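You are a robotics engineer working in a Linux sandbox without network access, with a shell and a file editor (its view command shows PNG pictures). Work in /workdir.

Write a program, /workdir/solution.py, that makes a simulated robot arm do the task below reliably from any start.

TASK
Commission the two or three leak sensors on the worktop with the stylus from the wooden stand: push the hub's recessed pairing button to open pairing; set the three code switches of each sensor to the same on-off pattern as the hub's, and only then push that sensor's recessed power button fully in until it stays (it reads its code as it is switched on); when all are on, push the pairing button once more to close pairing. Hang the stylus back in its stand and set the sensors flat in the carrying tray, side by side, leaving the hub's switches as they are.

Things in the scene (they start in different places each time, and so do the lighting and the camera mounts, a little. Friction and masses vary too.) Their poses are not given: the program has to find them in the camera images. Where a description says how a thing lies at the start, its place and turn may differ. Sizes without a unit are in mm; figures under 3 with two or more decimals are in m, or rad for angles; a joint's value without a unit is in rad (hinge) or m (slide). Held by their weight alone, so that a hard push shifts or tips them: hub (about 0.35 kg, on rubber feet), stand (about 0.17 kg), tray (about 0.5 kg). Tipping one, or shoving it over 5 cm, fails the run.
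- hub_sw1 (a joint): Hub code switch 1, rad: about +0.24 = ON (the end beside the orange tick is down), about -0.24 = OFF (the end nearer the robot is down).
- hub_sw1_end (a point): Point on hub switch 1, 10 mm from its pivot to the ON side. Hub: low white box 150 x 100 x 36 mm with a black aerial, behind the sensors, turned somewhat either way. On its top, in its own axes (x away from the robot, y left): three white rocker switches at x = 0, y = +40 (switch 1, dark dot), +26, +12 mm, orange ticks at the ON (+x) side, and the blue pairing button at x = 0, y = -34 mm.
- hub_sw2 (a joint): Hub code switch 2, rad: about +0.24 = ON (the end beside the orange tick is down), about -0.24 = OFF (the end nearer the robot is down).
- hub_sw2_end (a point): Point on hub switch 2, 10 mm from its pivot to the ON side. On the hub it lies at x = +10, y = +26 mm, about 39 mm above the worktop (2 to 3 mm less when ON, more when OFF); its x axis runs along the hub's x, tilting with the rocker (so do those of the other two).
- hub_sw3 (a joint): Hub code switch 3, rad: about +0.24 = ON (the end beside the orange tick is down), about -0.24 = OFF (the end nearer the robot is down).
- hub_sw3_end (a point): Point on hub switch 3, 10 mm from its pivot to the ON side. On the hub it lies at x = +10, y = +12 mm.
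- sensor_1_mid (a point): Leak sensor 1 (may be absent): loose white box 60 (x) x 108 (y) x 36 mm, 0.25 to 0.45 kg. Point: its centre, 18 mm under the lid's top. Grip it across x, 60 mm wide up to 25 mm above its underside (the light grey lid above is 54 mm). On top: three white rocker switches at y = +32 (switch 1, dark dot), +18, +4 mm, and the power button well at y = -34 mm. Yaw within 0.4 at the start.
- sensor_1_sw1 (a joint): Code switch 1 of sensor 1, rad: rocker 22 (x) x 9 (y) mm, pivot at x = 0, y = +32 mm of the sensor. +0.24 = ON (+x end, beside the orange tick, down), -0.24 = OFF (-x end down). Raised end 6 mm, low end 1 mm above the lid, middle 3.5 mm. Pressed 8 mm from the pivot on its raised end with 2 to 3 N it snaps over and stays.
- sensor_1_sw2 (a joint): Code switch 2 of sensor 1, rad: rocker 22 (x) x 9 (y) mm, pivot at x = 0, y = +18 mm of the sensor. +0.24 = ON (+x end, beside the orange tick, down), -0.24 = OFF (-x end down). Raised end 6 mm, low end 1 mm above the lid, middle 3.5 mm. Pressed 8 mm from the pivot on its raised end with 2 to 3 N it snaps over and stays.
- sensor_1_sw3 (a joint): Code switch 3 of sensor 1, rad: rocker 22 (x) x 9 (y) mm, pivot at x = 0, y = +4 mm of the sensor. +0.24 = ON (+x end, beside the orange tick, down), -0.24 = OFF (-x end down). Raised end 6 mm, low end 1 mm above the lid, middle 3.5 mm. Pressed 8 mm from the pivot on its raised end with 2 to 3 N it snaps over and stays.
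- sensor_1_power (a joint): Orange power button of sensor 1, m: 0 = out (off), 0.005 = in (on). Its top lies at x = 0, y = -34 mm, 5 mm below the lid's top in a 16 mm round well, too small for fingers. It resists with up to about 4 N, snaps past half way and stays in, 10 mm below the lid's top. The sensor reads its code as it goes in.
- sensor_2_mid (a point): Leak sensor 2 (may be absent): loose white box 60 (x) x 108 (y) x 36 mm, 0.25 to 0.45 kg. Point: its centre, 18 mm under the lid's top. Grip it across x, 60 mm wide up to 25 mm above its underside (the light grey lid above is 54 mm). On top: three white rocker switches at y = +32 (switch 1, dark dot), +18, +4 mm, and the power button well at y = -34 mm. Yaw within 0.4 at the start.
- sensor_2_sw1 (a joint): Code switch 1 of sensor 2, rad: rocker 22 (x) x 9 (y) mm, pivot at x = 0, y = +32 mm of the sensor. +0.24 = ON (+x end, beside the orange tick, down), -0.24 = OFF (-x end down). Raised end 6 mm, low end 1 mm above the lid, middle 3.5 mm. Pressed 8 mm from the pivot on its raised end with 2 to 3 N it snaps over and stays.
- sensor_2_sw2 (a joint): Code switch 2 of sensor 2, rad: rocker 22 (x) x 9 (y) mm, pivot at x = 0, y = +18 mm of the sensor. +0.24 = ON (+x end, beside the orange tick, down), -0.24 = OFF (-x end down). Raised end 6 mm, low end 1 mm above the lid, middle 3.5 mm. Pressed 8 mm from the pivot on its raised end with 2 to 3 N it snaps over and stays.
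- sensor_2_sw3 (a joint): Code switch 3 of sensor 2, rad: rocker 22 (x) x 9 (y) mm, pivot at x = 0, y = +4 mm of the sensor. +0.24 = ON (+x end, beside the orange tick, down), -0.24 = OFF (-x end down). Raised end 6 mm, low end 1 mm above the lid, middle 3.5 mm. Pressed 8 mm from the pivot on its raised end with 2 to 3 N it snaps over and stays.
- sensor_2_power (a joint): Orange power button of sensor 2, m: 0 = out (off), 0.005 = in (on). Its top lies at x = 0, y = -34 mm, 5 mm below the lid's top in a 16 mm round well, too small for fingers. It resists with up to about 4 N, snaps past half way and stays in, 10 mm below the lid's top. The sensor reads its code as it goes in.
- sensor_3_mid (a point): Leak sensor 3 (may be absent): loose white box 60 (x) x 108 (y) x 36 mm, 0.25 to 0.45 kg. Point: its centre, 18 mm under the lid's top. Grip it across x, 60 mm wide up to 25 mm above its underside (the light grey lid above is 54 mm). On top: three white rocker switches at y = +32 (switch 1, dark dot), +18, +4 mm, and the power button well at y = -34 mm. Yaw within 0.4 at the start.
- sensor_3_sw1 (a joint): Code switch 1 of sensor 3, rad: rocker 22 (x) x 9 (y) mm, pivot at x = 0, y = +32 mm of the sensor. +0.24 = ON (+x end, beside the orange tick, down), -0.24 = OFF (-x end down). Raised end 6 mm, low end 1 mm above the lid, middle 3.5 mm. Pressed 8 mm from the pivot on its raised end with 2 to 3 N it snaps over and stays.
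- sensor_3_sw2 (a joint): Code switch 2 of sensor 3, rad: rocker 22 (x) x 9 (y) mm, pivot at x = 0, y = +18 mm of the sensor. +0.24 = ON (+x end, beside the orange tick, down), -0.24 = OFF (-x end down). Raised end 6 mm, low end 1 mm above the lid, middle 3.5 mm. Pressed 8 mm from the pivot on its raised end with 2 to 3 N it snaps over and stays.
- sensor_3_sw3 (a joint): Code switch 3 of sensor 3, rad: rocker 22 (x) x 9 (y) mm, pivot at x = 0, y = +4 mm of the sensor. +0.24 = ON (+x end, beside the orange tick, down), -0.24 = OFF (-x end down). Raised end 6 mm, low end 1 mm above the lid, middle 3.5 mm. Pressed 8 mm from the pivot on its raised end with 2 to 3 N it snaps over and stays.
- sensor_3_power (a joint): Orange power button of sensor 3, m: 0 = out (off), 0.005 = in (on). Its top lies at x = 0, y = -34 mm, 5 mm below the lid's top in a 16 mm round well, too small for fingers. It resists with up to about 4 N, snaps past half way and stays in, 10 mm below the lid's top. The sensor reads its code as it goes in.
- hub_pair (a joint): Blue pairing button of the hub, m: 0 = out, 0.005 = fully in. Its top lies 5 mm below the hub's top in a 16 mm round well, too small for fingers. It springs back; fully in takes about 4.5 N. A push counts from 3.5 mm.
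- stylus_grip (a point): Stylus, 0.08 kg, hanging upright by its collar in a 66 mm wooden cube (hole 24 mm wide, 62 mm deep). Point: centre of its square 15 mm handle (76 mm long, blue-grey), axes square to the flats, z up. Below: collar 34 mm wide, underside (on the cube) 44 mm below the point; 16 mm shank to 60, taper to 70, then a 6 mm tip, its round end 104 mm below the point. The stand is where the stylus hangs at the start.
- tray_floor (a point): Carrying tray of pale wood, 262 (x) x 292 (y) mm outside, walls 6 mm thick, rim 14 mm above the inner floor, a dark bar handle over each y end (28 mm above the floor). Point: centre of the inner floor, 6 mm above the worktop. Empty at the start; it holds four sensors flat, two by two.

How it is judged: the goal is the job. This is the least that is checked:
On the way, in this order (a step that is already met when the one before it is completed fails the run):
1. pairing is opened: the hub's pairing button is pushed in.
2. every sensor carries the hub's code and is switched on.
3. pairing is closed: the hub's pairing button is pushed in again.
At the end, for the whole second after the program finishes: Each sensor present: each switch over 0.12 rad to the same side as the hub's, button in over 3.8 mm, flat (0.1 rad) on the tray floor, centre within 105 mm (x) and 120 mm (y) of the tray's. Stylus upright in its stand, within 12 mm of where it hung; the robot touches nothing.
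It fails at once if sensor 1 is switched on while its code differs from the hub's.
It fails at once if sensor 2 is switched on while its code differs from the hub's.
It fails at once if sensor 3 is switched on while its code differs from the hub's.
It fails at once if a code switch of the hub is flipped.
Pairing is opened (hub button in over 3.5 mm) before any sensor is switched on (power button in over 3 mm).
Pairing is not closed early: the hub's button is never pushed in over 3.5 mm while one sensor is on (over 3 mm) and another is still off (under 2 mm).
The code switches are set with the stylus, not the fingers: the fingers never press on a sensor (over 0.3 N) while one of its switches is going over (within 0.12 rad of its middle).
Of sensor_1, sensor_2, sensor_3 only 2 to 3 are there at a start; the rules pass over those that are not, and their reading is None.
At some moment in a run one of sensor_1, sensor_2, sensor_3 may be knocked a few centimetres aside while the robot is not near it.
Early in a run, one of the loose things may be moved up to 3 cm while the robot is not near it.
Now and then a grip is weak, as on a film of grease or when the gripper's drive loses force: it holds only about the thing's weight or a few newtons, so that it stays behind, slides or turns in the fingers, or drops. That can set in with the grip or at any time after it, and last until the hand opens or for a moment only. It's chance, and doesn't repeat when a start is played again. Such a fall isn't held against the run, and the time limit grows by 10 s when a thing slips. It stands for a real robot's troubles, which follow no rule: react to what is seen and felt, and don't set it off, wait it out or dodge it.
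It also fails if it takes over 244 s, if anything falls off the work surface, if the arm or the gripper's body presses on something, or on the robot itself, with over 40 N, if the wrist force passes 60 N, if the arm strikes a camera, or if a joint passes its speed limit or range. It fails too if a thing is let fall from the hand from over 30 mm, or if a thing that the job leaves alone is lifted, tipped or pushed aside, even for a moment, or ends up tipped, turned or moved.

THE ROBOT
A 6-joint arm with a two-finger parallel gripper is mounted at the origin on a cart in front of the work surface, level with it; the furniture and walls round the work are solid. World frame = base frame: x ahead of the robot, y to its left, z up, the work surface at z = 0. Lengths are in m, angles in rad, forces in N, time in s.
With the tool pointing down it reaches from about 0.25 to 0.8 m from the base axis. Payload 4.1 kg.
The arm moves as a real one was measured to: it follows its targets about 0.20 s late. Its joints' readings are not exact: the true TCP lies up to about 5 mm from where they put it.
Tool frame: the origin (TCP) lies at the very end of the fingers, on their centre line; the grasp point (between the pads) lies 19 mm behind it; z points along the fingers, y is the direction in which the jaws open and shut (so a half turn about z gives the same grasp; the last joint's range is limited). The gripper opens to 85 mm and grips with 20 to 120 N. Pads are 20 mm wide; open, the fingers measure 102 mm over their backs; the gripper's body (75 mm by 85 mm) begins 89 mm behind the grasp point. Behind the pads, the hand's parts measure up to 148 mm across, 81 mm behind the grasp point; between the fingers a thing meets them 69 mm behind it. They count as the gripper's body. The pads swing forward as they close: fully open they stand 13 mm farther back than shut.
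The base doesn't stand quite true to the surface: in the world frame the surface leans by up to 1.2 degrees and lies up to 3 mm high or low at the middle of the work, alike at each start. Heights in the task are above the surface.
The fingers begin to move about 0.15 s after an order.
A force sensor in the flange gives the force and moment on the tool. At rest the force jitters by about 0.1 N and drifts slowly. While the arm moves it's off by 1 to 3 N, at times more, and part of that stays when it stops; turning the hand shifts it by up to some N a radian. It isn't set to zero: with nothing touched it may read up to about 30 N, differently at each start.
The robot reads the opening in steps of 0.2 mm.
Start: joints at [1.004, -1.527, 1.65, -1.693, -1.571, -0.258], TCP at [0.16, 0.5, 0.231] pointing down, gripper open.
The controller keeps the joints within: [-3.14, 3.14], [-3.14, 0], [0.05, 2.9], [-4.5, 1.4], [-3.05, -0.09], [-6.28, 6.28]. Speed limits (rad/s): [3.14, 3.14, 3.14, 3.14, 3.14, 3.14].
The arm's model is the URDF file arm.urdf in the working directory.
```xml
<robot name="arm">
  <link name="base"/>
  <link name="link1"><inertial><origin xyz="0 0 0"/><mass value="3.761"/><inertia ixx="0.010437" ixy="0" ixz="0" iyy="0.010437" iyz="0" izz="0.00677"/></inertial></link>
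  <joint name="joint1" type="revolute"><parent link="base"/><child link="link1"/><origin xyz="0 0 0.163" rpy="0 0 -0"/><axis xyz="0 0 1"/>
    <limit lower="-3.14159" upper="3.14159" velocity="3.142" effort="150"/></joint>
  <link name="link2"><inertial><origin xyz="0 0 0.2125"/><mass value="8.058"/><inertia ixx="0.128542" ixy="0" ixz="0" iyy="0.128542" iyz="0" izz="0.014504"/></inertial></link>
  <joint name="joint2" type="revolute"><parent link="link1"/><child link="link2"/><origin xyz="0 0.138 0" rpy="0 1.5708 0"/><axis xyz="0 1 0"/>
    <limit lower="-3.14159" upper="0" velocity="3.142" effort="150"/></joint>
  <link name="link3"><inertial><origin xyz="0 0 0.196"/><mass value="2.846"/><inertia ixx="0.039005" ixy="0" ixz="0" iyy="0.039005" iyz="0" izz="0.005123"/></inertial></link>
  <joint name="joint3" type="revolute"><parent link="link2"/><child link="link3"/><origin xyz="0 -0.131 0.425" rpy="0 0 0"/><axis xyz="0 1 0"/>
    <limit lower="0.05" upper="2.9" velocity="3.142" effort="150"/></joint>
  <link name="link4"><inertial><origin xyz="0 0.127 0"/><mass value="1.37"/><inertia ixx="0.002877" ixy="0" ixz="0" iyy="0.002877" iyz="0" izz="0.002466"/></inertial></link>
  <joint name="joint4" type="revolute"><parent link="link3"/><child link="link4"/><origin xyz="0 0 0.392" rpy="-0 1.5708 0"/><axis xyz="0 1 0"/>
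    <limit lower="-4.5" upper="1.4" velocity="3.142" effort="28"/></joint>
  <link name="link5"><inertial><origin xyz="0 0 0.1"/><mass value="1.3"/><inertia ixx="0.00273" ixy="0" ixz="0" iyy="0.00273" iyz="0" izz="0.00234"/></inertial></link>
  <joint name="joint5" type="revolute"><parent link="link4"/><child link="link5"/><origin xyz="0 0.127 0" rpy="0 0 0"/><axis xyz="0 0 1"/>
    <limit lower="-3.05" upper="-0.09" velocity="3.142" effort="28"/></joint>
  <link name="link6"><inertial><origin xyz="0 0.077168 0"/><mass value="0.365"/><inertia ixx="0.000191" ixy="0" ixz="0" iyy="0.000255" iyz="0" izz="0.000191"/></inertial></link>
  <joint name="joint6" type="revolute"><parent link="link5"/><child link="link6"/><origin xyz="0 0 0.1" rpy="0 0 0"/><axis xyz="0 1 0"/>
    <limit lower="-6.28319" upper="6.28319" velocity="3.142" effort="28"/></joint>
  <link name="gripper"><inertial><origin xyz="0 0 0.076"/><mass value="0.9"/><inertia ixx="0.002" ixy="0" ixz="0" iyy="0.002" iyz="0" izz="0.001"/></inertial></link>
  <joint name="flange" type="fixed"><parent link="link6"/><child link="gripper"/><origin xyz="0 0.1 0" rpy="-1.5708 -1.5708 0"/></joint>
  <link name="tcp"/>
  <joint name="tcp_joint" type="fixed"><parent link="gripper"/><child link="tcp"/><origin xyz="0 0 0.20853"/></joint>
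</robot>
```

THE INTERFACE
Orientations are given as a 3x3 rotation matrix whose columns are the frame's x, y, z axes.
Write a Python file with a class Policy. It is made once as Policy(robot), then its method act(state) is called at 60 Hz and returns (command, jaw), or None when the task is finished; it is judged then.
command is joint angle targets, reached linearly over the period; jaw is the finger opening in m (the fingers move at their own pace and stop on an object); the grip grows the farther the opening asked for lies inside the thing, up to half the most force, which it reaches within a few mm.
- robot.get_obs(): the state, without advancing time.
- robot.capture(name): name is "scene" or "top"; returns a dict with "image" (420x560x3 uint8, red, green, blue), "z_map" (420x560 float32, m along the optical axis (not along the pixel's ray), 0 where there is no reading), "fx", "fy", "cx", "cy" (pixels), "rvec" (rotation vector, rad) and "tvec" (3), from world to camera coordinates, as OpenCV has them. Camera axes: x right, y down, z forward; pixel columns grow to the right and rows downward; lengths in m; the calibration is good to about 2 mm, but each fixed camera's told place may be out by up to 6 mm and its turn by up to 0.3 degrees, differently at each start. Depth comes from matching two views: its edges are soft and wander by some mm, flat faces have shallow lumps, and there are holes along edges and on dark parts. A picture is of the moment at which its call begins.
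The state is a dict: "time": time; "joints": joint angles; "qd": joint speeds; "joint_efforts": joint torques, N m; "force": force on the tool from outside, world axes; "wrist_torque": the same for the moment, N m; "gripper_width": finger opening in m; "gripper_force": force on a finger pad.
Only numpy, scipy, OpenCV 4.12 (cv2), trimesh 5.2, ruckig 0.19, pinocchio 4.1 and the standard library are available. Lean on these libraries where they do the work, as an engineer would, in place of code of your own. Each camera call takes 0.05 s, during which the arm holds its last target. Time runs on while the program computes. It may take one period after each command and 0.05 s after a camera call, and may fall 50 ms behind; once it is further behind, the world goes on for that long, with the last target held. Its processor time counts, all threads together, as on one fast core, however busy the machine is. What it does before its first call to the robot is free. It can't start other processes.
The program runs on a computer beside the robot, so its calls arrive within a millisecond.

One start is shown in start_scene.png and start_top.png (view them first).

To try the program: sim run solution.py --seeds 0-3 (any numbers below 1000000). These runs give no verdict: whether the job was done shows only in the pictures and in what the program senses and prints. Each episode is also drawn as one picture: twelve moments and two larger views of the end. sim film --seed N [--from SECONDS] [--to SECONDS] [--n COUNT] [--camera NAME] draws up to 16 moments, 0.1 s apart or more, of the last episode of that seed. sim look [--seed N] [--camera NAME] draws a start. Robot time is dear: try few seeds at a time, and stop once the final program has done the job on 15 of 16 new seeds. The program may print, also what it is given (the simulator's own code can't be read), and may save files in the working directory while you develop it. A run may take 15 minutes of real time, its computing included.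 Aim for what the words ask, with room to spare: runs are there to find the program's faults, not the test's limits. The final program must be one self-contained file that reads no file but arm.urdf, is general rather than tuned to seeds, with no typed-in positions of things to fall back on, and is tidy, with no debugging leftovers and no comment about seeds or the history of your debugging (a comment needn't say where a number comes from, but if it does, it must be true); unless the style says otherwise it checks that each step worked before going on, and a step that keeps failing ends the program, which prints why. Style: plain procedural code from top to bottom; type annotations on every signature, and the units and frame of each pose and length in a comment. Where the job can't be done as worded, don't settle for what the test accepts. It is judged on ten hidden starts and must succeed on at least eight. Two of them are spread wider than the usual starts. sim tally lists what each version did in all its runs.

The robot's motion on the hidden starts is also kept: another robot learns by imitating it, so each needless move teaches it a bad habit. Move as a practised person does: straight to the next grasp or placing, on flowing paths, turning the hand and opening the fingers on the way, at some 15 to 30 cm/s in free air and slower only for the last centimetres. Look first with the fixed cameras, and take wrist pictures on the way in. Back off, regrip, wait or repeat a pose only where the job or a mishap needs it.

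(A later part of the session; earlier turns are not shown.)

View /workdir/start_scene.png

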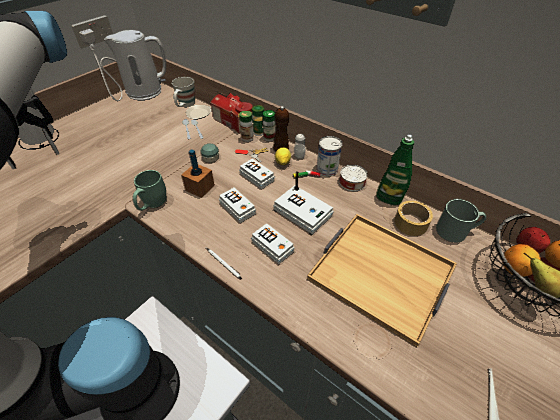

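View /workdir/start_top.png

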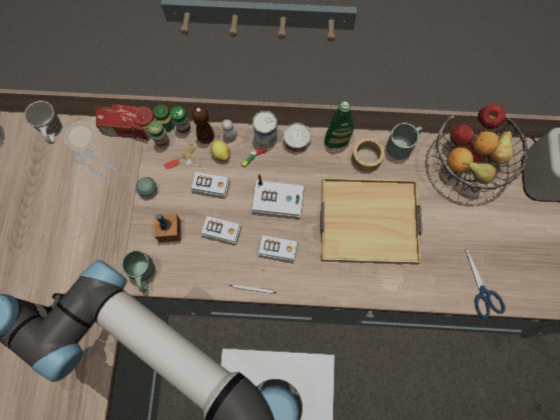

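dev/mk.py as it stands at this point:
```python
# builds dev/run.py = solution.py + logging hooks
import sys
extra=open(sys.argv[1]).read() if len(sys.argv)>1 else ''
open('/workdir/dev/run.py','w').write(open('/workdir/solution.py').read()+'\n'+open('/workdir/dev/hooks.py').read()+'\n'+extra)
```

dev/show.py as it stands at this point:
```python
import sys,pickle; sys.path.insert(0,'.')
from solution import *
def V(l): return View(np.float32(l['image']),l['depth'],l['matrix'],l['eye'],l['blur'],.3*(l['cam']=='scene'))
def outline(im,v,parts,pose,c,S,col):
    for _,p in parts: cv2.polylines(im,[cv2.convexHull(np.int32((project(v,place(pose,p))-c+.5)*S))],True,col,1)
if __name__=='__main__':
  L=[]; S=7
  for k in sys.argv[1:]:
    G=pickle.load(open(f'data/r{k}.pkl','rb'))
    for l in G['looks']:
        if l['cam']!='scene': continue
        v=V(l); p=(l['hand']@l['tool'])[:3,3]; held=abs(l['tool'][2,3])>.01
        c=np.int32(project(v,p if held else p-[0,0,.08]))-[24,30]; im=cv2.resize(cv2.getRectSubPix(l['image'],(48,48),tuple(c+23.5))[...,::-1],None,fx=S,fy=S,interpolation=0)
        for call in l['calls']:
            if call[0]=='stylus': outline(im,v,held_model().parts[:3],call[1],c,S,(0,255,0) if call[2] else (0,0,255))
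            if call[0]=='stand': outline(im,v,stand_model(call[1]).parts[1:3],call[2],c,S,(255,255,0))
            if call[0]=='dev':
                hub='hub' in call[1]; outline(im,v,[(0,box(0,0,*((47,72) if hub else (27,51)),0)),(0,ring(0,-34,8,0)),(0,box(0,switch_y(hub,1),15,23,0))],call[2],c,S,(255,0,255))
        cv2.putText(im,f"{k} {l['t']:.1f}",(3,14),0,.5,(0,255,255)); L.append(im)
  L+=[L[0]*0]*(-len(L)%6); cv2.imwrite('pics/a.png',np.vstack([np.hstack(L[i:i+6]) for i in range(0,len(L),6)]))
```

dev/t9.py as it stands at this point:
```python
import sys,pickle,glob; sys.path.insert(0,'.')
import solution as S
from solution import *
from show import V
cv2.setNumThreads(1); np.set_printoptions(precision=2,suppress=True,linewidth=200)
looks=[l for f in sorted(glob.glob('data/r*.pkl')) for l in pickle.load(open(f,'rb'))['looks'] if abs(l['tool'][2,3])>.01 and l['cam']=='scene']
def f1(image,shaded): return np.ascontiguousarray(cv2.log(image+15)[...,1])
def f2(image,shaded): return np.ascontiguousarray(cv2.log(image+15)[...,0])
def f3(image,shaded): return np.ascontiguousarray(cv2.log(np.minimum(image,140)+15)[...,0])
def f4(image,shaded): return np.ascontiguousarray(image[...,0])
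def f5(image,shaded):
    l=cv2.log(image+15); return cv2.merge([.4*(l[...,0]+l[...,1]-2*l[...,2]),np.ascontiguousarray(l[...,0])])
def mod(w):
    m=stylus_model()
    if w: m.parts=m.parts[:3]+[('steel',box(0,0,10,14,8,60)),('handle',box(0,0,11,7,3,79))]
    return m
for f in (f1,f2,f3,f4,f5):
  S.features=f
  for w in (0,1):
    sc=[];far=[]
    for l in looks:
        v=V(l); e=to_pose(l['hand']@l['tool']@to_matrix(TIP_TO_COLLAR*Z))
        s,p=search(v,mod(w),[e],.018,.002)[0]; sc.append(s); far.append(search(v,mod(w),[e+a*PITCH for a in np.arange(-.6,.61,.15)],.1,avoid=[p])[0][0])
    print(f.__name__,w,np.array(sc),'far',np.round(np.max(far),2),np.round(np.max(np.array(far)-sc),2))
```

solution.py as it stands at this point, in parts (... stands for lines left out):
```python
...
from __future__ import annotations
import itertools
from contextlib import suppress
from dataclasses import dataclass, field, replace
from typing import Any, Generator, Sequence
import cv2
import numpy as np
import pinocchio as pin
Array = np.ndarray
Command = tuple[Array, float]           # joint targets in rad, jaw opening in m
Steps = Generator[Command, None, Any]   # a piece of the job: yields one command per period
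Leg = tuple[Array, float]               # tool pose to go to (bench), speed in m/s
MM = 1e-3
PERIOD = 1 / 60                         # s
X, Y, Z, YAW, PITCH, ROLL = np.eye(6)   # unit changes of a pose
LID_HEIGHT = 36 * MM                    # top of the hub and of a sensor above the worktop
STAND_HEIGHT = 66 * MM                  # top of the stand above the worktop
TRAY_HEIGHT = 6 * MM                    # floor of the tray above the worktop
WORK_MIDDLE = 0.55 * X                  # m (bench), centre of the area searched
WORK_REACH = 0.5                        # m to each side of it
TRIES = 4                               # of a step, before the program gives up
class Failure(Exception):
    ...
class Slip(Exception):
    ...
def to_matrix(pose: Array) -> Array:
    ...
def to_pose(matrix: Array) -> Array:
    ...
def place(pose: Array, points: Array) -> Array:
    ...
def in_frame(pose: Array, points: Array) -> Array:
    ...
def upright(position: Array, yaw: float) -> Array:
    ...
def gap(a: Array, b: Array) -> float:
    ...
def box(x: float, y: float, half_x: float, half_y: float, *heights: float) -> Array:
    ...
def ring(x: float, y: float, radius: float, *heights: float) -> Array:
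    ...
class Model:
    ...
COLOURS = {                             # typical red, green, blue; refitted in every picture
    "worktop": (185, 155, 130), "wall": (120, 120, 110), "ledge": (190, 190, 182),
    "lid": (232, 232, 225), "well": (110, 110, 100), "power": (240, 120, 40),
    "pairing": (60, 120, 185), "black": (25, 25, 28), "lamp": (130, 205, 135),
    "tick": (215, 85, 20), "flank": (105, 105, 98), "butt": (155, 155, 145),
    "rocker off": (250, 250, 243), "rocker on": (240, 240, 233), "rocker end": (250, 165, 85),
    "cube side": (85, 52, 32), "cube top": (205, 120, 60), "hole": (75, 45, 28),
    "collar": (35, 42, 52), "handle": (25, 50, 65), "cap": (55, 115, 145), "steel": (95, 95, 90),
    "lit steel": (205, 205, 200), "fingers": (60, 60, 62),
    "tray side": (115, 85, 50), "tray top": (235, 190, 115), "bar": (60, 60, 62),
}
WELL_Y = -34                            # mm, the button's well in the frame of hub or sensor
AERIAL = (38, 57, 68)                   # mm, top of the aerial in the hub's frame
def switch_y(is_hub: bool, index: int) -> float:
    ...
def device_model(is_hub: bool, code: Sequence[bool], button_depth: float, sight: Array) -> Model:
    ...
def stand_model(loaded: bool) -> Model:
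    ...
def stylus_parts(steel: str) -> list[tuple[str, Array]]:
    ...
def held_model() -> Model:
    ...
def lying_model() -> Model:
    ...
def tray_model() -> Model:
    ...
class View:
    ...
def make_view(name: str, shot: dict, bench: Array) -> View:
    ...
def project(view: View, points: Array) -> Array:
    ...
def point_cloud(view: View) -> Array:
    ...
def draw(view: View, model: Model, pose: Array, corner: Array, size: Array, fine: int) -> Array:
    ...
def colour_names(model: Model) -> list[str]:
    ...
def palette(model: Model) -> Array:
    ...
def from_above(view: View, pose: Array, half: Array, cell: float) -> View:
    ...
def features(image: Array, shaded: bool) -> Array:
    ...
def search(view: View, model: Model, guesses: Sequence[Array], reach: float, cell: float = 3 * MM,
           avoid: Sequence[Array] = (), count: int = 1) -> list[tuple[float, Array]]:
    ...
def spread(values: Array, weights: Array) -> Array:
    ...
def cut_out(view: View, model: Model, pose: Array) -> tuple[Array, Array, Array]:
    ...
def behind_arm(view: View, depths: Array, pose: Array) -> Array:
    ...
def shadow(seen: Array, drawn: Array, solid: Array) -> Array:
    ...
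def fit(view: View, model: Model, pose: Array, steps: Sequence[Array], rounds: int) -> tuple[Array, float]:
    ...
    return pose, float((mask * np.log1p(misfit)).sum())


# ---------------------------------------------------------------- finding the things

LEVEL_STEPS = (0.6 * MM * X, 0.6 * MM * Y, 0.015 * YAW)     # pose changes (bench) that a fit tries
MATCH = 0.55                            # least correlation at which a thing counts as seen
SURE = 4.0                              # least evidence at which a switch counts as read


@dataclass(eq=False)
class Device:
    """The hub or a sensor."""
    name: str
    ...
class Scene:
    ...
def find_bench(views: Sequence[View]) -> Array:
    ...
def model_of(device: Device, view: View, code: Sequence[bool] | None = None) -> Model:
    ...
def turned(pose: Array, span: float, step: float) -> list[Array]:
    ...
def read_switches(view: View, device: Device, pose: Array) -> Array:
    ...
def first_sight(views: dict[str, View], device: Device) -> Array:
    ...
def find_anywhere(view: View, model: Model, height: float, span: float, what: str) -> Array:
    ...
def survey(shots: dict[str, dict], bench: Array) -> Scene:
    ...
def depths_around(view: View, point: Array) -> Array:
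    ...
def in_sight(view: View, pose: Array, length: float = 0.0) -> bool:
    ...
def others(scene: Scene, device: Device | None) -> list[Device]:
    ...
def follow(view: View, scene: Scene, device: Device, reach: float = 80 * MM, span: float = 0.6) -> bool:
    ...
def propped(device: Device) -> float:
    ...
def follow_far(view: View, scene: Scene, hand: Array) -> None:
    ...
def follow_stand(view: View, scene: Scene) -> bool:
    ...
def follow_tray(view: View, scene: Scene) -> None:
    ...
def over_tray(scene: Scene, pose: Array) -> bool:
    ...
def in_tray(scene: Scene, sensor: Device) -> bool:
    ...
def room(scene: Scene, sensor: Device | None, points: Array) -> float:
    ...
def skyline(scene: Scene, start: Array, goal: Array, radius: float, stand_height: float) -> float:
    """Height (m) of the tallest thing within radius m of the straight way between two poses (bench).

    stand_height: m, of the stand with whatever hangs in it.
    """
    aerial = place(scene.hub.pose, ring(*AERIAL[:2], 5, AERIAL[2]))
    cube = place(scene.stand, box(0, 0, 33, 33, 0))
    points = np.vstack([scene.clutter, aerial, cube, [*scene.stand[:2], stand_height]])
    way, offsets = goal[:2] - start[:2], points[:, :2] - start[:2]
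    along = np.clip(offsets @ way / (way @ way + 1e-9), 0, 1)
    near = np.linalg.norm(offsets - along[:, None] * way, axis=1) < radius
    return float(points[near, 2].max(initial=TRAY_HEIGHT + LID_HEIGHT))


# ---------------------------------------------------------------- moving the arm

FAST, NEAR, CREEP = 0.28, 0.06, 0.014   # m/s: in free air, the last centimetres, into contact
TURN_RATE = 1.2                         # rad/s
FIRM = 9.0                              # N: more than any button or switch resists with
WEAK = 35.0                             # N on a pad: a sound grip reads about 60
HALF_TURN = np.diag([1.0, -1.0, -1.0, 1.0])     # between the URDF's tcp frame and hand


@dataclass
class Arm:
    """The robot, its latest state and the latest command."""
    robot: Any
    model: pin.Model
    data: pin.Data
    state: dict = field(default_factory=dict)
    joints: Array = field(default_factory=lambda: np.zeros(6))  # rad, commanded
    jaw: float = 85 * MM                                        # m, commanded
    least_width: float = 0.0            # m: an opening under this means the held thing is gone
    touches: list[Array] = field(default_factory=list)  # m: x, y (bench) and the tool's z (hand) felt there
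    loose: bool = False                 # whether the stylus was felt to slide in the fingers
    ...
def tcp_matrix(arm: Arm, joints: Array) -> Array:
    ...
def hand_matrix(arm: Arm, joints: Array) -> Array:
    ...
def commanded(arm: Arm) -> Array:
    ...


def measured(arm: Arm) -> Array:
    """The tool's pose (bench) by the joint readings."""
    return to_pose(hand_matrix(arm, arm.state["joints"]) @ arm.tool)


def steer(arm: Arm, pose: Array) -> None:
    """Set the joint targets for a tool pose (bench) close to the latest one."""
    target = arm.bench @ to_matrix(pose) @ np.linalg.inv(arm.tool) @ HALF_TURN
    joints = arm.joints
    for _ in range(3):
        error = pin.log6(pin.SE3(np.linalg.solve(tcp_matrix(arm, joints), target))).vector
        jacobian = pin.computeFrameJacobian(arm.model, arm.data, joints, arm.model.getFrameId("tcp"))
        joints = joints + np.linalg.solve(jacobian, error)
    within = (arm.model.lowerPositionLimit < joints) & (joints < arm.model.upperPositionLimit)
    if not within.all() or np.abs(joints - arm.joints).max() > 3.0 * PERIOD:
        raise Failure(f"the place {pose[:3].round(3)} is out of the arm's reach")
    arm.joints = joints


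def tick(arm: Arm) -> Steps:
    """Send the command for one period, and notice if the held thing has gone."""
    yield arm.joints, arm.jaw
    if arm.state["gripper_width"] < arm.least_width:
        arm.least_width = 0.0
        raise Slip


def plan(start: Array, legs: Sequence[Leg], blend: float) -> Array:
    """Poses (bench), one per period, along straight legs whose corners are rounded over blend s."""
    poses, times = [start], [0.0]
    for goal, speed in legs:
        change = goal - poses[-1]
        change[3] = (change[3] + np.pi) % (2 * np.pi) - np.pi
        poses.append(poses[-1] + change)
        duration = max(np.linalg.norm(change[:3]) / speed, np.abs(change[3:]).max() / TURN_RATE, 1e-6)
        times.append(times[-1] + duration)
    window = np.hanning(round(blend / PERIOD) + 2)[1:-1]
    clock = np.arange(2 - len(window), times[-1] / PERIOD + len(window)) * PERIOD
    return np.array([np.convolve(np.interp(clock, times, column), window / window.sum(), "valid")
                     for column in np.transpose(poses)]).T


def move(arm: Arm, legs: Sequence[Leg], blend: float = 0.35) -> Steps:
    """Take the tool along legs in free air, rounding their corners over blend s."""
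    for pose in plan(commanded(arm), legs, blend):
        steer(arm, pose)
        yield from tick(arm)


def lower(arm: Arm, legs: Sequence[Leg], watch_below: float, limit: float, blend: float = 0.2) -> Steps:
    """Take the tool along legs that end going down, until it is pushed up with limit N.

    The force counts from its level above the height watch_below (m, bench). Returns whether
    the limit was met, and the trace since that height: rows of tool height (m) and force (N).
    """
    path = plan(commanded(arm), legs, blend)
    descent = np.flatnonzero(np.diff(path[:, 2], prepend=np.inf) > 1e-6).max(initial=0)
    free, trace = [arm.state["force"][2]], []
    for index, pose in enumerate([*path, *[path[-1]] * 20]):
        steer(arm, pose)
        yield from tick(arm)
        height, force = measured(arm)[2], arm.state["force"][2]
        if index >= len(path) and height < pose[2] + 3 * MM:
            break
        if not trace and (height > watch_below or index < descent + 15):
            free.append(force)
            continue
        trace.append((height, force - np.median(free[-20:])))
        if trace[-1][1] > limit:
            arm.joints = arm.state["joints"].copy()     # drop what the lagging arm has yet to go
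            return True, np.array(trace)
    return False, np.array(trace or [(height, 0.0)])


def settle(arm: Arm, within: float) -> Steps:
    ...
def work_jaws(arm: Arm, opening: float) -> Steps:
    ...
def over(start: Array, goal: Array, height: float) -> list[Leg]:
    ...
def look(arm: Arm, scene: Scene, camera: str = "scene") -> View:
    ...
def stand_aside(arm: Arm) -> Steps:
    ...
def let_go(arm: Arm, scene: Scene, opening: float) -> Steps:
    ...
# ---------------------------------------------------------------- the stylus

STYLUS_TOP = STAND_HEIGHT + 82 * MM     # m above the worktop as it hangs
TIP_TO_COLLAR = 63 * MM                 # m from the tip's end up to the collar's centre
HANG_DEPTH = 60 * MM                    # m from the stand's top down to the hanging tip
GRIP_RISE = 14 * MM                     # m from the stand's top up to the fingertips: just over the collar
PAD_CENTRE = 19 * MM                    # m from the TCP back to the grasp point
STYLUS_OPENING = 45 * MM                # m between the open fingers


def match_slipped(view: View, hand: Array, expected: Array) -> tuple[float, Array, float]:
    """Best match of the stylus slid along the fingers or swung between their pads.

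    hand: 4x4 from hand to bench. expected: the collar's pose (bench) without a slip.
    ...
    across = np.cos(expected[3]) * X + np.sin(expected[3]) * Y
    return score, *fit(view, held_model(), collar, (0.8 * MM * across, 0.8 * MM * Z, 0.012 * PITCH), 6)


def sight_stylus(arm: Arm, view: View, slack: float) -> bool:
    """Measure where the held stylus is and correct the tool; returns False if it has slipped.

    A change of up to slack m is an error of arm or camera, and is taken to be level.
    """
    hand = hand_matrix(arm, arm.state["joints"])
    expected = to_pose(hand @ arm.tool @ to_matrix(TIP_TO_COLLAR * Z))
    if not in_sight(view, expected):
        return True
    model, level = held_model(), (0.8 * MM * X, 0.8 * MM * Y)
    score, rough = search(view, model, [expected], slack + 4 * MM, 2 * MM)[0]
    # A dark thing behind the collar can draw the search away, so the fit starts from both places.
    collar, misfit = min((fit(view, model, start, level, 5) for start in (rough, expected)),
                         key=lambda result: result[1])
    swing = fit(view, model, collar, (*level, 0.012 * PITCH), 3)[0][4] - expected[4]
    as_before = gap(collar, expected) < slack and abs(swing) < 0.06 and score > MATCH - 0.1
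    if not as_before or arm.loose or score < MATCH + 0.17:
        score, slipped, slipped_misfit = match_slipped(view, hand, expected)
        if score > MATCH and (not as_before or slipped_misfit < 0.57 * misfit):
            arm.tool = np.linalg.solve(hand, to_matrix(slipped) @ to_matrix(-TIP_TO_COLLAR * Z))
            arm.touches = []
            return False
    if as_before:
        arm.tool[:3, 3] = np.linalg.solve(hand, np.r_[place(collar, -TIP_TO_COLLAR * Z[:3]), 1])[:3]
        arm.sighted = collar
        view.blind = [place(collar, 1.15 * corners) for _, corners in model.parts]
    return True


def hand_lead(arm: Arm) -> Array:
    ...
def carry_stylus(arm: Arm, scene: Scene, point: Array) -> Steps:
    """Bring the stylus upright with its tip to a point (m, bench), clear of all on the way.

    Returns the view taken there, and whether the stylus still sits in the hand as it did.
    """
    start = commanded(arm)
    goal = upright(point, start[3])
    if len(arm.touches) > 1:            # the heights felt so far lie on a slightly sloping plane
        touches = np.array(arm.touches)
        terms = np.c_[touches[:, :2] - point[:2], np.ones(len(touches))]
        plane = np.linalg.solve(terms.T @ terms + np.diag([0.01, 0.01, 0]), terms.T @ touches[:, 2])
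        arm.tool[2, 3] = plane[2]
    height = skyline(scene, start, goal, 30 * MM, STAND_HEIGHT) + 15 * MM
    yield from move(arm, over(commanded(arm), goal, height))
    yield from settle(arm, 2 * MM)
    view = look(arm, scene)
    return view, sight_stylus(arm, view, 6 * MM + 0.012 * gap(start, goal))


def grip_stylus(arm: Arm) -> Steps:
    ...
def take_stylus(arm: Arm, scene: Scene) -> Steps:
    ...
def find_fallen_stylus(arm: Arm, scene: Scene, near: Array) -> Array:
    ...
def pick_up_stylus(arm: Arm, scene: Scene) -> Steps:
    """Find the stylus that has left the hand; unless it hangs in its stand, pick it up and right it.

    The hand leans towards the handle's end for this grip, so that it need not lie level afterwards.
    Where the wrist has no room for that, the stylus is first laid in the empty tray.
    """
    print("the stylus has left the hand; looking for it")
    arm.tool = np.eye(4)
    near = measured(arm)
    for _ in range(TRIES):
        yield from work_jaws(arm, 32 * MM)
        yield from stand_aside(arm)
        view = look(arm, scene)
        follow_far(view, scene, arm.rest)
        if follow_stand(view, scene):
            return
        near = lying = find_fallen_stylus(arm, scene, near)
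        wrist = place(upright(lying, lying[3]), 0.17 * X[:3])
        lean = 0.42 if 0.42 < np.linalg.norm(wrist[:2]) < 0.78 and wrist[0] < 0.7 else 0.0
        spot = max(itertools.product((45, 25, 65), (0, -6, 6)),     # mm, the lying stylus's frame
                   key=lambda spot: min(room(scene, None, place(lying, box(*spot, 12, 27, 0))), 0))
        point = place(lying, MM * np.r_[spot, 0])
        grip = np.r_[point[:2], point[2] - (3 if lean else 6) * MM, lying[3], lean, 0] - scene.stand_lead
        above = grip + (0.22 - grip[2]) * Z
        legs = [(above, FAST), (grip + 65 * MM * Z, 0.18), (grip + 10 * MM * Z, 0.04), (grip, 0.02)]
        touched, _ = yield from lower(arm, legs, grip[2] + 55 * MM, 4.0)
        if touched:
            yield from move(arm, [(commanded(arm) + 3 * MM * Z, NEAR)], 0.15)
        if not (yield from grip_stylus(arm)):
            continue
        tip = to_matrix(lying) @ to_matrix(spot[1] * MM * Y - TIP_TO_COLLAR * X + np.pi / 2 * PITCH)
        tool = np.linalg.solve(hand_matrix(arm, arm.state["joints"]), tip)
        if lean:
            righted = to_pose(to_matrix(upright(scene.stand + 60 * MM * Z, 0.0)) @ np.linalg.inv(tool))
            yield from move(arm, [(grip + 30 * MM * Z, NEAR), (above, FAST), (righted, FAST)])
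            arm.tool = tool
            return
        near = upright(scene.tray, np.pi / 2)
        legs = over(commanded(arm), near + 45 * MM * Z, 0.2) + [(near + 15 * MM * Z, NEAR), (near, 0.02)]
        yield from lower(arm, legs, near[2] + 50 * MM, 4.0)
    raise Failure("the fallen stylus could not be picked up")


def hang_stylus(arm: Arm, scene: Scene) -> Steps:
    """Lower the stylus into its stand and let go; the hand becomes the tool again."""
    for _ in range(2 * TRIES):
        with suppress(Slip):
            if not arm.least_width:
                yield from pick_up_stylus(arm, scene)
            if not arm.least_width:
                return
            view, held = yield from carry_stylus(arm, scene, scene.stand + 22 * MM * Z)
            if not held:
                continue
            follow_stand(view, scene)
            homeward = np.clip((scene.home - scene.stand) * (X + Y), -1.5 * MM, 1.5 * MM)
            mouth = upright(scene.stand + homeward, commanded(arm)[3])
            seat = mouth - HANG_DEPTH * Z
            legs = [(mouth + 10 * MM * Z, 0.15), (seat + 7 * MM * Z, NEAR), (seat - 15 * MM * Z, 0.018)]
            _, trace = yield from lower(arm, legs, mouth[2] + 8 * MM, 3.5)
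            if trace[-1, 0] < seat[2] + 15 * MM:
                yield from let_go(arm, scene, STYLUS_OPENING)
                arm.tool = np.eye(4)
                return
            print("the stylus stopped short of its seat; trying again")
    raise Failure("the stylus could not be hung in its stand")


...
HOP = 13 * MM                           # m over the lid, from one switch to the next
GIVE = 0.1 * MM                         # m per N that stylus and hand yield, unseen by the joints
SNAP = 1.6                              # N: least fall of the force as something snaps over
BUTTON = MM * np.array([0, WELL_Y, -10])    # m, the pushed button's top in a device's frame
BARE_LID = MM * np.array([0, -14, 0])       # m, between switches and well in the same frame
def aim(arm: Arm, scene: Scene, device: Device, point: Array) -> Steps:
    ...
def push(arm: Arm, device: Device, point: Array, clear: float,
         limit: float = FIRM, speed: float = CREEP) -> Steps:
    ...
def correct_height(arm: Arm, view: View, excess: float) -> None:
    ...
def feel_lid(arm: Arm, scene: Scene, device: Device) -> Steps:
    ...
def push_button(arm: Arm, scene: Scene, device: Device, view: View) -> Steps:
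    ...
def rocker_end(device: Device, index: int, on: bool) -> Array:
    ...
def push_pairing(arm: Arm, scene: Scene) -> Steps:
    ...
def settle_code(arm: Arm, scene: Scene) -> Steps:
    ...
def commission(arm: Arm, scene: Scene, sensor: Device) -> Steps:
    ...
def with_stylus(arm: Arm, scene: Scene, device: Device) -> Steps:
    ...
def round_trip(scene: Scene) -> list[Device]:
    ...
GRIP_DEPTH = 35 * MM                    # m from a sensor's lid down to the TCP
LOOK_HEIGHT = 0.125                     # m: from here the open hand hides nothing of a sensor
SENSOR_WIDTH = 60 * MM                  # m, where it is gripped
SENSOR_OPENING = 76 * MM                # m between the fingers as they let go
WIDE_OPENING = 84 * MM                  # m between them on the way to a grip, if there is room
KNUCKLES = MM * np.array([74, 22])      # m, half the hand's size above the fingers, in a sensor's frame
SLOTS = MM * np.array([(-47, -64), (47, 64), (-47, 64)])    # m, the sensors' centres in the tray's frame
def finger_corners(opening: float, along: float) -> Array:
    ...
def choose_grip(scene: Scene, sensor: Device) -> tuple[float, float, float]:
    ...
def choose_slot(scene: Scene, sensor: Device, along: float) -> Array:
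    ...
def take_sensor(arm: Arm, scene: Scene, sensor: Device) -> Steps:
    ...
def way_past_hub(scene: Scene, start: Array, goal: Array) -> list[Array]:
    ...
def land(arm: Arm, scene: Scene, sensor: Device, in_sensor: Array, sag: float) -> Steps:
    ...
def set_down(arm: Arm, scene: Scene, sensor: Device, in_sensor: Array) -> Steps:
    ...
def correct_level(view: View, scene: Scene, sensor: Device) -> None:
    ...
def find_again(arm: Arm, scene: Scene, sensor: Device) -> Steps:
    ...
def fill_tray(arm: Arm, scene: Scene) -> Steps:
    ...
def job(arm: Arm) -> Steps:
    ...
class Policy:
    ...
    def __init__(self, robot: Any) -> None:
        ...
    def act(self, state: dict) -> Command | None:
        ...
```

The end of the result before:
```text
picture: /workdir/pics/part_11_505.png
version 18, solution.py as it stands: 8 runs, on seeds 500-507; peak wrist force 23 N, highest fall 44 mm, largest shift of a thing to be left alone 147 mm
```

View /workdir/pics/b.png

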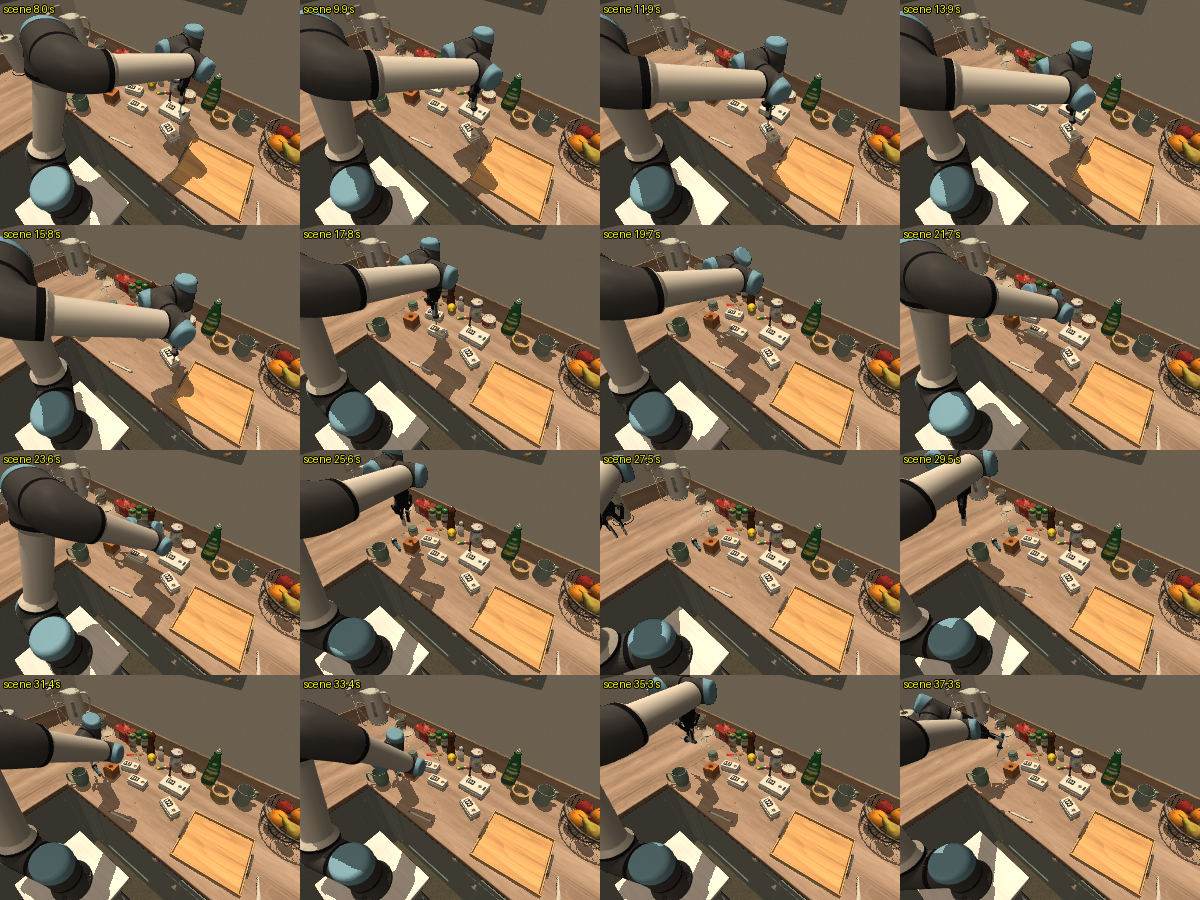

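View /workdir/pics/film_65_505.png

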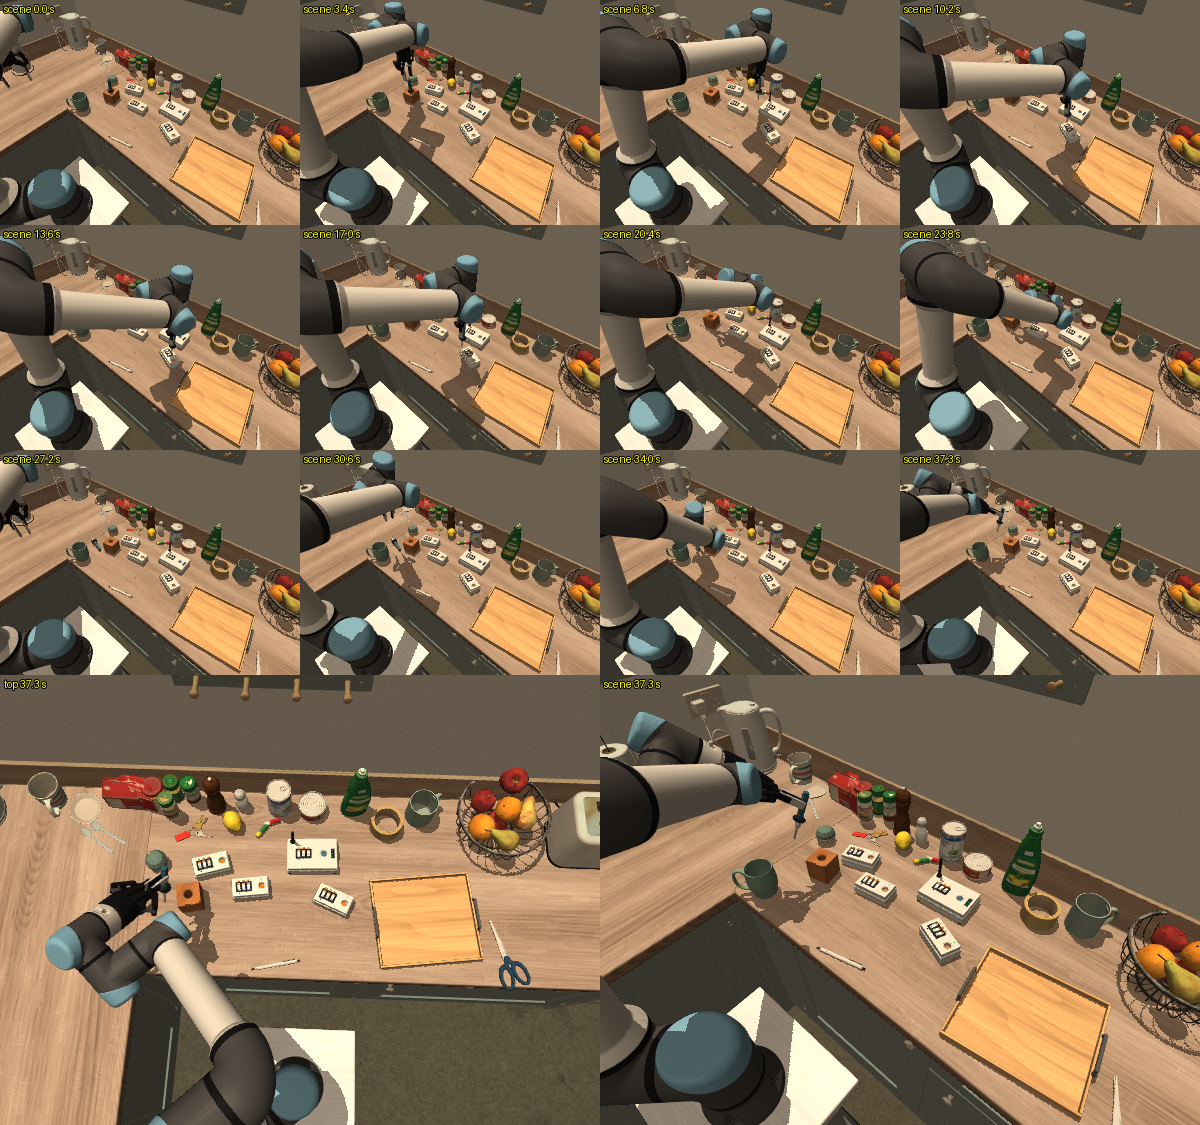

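```bash
cd /workdir && cat > dev/x_stop.py <<'E'
_hs=hang_stylus
def hang_stylus(arm,scene):
    raise Failure('test ends'); yield
E
python dev/mk.py dev/x_stop.py && sim run dev/run.py --seeds 505 2>&1 | cut -c1-170
```

```text
seed 505: ran (19.37 s, 1.26 s of it while the program computed)
  peaks (forces smoothed over 0.04 s; joint_speed as a share of its limit): {'wrist_N': 12.99, 'joint_speed': 0.28}
  printed:
    cam half diff [-3. -2.] stand [501.7 326.7  66.   11.5] [0.1 1. ] tray [ 468.1 -352.     6.     7.6]
    the hub [649.2 -21.7  36.    2.4] [-8.6  8.7  7.1]
    sensor 1 [541.1 155.6  36.    7. ] [-12.9 -13.4 -12.5]
    sensor 2 [513.4 -87.5  36.  -23.6] [ 11.9 -16.4 -13.2]
    sensor 3 [637.6 269.6  36.   16.6] [ 10.2 -12.   14.1]
    2.9 stand True [0.53, 0.87] [-0.   0.  -0.1]
    5.2 stylus True [0.69, 0.69] tool [  1.   -3.5 -74.3] d [ 0.  -3.4 -0. ] pitch -0.2
    7.4 stylus True [0.82] tool [ -1.9  -4.6 -74.3] d [-2.8 -1.2  0. ] pitch -0.2
    9.1 push the hub [  0. -34. -10.] excess -1.3 drop 0.6
    10.2 stylus True [0.84] tool [ -2.3  -2.5 -73.2] d [-0.1  0.9  0. ] pitch 0.3
    11.4 push sensor 2 [-7.5 32.   1.7] excess -1.3 drop 3.0
    12.6 push sensor 2 [ 7.5 18.   1.7] excess -0.4 drop 3.4
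    13.7 push sensor 2 [7.5 4.  1.7] excess -0.2 drop 2.9
    14.5 stylus True [0.71, 0.71] tool [ -3.1  -1.7 -71.9] d [-0.4 -0.2 -0. ] pitch 25.8
    14.5 read sensor 2 [-12.6  12.9  10.8]
    16.1 push sensor 2 [  0. -34. -10.] excess -0.5 drop 7.0
    17.9 stylus False [0.72, 0.72] tool [-83.4  -1.4 -70. ] d [-80.3   0.    3.6] pitch 43.6
    the stylus has slipped; taking it afresh
    stopped: test ends
    log 02771
seed 505 drawn, picture: /workdir/pics/film_66_505.png
1 run
```

```bash
cd /workdir && cat > dev/t21.py <<'E'
import sys,pickle; sys.path.insert(0,'.')
from solution import *
from show import V,outline
np.set_printoptions(precision=1,suppress=True,linewidth=250)
G=pickle.load(open(f'data/r02771.pkl','rb')); L=[]; lv=(0.8*MM*X,0.8*MM*Y)
for t in (14.5,17.9):
    l=min(G['looks'],key=lambda l:abs(l['t']-t)); v=V(l); m=held_model(); Sx=10
    e=to_pose(l['hand']@l['tool']@to_matrix(TIP_TO_COLLAR*Z)); sc,c0=search(v,m,[e],.013,.002)[0]; a,ma=fit(v,m,c0,lv,5); b,mb=fit(v,m,e,lv,5)
    s2,sl,ms=match_slipped(v,l['hand'],e); c_=a if ma<mb else b
    print(t,sc,(c0-e)[:2]*1e3,(a-e)[:2]*1e3,ma,(b-e)[:2]*1e3,mb,'swing',fit(v,m,c_,(*lv,.012*PITCH),3)[0][4]-e[4],'slip',s2,ms)
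    c=np.int32(project(v,e[:3]))-[40,35]
    im=cv2.resize(cv2.getRectSubPix(l['image'],(80,80),tuple(c+39.5))[...,::-1],None,fx=Sx,fy=Sx,interpolation=0)
    for p,col in ((a,(0,0,255)),(b,(0,255,0)),(sl,(255,0,255))): outline(im,v,m.parts[:3:2],p,c,Sx,col)
    L.append(im)
cv2.imwrite('pics/a.png',np.hstack(L))
E
python dev/t21.py
```

View /workdir/pics/a.png

```text
14.5 0.7101776599884033 [ 0.4 -2. ] [ 0.3 -0.4] 33.20900344848633 [ 0.2 -0.4] 34.237640380859375 swing 0.008839641959902233 slip 0.7073456645011902 28.16341781616211
17.9 0.7165380120277405 [-0.4  2. ] [1.4 3. ] 33.38856506347656 [1.2 2.8] 35.50926208496094 swing 0.005582281371480787 slip 0.7184305787086487 16.312557220458984
```

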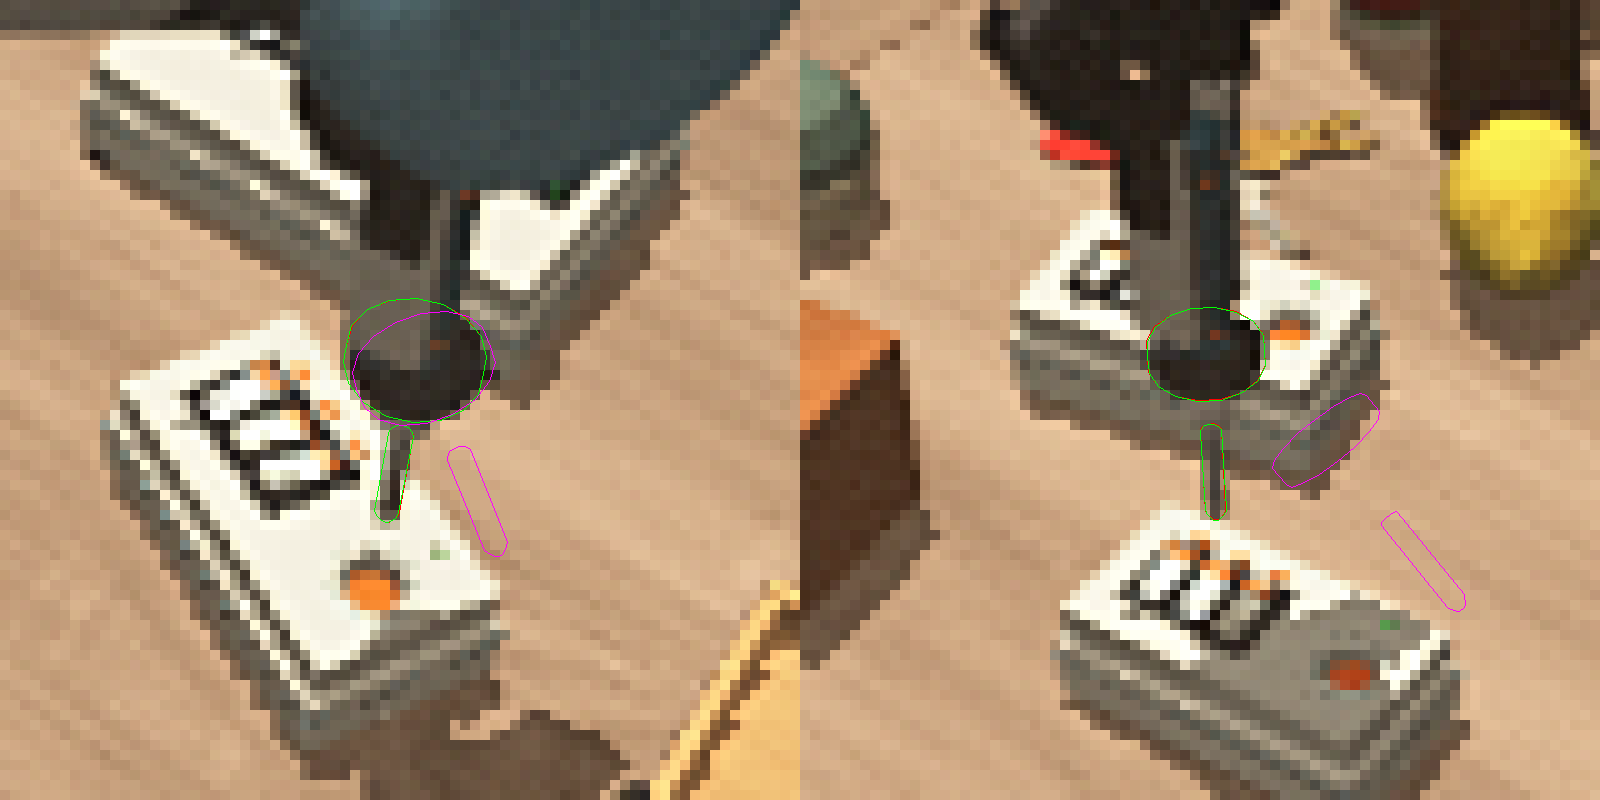

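```bash
cd /workdir && python - <<'E'
s=open('solution.py').read()
def rep(a,b,n=1):
    global s
    assert s.count(a)==n,(a,s.count(a))
    s=s.replace(a,b)
rep('''    if not as_before or arm.loose or score < MATCH + 0.17:
        score, slipped, slipped_misfit = match_slipped(view, hand, expected)
        if score > MATCH and (not as_before or slipped_misfit < 0.57 * misfit):
            arm.tool = np.linalg.solve(hand, to_matrix(slipped) @ to_matrix(-TIP_TO_COLLAR * Z))
            arm.touches = []
            return False
''','''    if not as_before or arm.loose or score < CLEAR_MATCH:
        best, slipped, slipped_misfit = match_slipped(view, hand, expected)
        if best > CLEAR_MATCH and (not as_before or best > score + 0.12 and slipped_misfit < 0.75 * misfit):
            if arm.loose:
                arm.tool = np.linalg.solve(hand, to_matrix(slipped) @ to_matrix(-TIP_TO_COLLAR * Z))
            arm.loose, arm.touches = True, []
            return False
''')
rep('''    A change of up to slack m is an error of arm or camera, and is taken to be level.
''','''    A change of up to slack m is an error of arm or camera, and is taken to be level.
    The first sign of a slip only marks the stylus as loose; the tool follows on the second.
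''')
rep('''SURE = 4.0 ''','''CLEAR_MATCH = 0.7                       # the same for a sight that overturns what was believed
SURE = 4.0 ''')
rep('''# whether the stylus was felt to slide in the fingers''','''# whether the stylus was felt or seen to slip in the fingers''')
rep('''    height = skyline(scene, start, goal, 30 * MM, STAND_HEIGHT) + 15 * MM
''','''    height = skyline(scene, start, goal, 30 * MM, STAND_HEIGHT) + 15 * MM + LOOSE_MARGIN * arm.loose
''')
rep('''STYLUS_OPENING = 45''','''LOOSE_MARGIN = 50 * MM                  # m of extra height for a stylus that may have slid down
STYLUS_OPENING = 45''')
rep('''            view, held = yield from carry_stylus(arm, scene, scene.stand + 22 * MM * Z)
            if not held:
                continue
''','''            hover = scene.stand + (22 * MM + LOOSE_MARGIN * arm.loose) * Z
            view, held = yield from carry_stylus(arm, scene, hover)
            if not held:
                continue
            if arm.loose and not view.blind:            # not sighted: the leaning hand may be in the way
                yield from move(arm, [(commanded(arm) - np.pi / 2 * YAW, FAST)])
                continue
''')
rep('''            _, trace = yield from lower(arm, legs, mouth[2] + 8 * MM, 3.5)
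            if trace[-1, 0] < seat[2] + 15 * MM:
''','''            touched, trace = yield from lower(arm, legs, mouth[2] + 8 * MM, 3.5)
            if touched and trace[-1, 0] < seat[2] + 15 * MM:
''')
rep('''            print("the stylus stopped short of its seat; trying again")
''','''            print("the stylus did not come to rest on its collar; trying again")
            arm.loose = True
''')
rep('''(seat - 15 * MM * Z, 0.018)]''','''(seat - 20 * MM * Z, 0.018)]''')
rep('''            arm.tool = tool
            return
''','''            arm.tool, arm.loose = tool, True
            return
''')
rep('''upright(scene.stand + 60 * MM * Z, 0.0)''','''upright(scene.stand + 72 * MM * Z, 0.0)''')
# steering slows down where a joint would run too fast
a=s.index('def steer('); b=s.index('def plan(')
s=s[:a]+'''def tick(arm: Arm) -> Steps:
    """Send the command for one period, and notice if the held thing has gone."""
    yield arm.joints, arm.jaw
    if arm.state["gripper_width"] < arm.least_width:
        arm.least_width = 0.0
        raise Slip


def steer(arm: Arm, pose: Array) -> Steps:
    """Go to a tool pose (bench) close to the latest one: in one period, if the joints allow."""
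    target = arm.bench @ to_matrix(pose) @ np.linalg.inv(arm.tool) @ HALF_TURN
    joints = arm.joints
    for _ in range(3):
        error = pin.log6(pin.SE3(np.linalg.solve(tcp_matrix(arm, joints), target))).vector
        jacobian = pin.computeFrameJacobian(arm.model, arm.data, joints, arm.model.getFrameId("tcp"))
        joints = joints + np.linalg.solve(jacobian, error)
    periods = 1 + int(np.abs(joints - arm.joints).max() / (JOINT_RATE * PERIOD))
    within = (arm.model.lowerPositionLimit < joints) & (joints < arm.model.upperPositionLimit)
    if not within.all() or periods > 8:
        raise Failure(f"the place {pose[:3].round(3)} is out of the arm's reach")
    for step in np.linspace(arm.joints, joints, periods + 1)[1:]:
        arm.joints = step
        yield from tick(arm)


'''+s[b:]
rep('''        steer(arm, pose)
        yield from tick(arm)
''','''        yield from steer(arm, pose)
''',2)
rep('''TURN_RATE = 1.2                         # rad/s
''','''TURN_RATE, JOINT_RATE = 1.2, 2.2        # rad/s: of the tool, and at most of any joint
''')
open('solution.py','w').write(s)
E
awk 'length>109{print FNR": "$0}' solution.py
cat > dev/t22.py <<'E'
# the real sight_stylus on every logged sighting: false alarms, and simulated slides
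import sys,pickle,glob; sys.path.insert(0,'.')
import solution as S
from solution import *
from show import V
rng=np.random.default_rng(1); m=held_model(); lv=(0.8*MM*X,0.8*MM*Y); n=fa=un=0; det=[]; errs=[]
for f in sorted(glob.glob('data/r*.pkl')):
    G=pickle.load(open(f,'rb'))
    if 'benches' not in G: continue
    for l in G['looks']:
        if not any(c[0]=='stylus' for c in l['calls']) or abs(l['tool'][0,3])>.012: continue
        e=to_pose(l['hand']@l['tool']@to_matrix(TIP_TO_COLLAR*Z)); S.hand_matrix=lambda *a:l['hand']
        if not in_sight(V(l),e): continue
        def run(tool,loose,slack):
            a=Arm(None,None,None,state={'joints':0},tool=tool.copy(),loose=loose); v=V(l); return sight_stylus(a,v,slack),bool(v.blind),a
        t0=run(l['tool'],False,.012)[2].tool
        for k in range(4):
            t=t0.copy(); an=rng.uniform(0,6.28); t[:2,3]+=np.array([np.cos(an),np.sin(an)])*rng.uniform(1,5.5)*MM
            r,seen,a=run(t,True,.008); n+=1; fa+=not r; un+=r and not seen
            if seen: errs.append(np.linalg.norm(a.tool[:3,3]-t0[:3,3])*1e3)
            if not(r and seen): print(f[6:11],round(l['t'],1),r,seen)
        t=t0.copy(); sl=rng.uniform(.01,.05); t[2,3]+=sl; r,seen,a=run(t,False,.008); det.append((not r,r and not seen))
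print('sightings',n,'false alarms',fa,'unsighted',un,'err',np.percentile(errs,[50,95,99,100]).round(1)); det=np.array(det); print('slides',len(det),'flagged',det[:,0].sum(),'unsighted',det[:,1].sum())
E
python dev/t22.py
```

```text
59501 7.5 False False
sightings 500 false alarms 1 unsighted 0 err [0.1 0.6 0.8 1.3]
slides 125 flagged 101 unsighted 14
```

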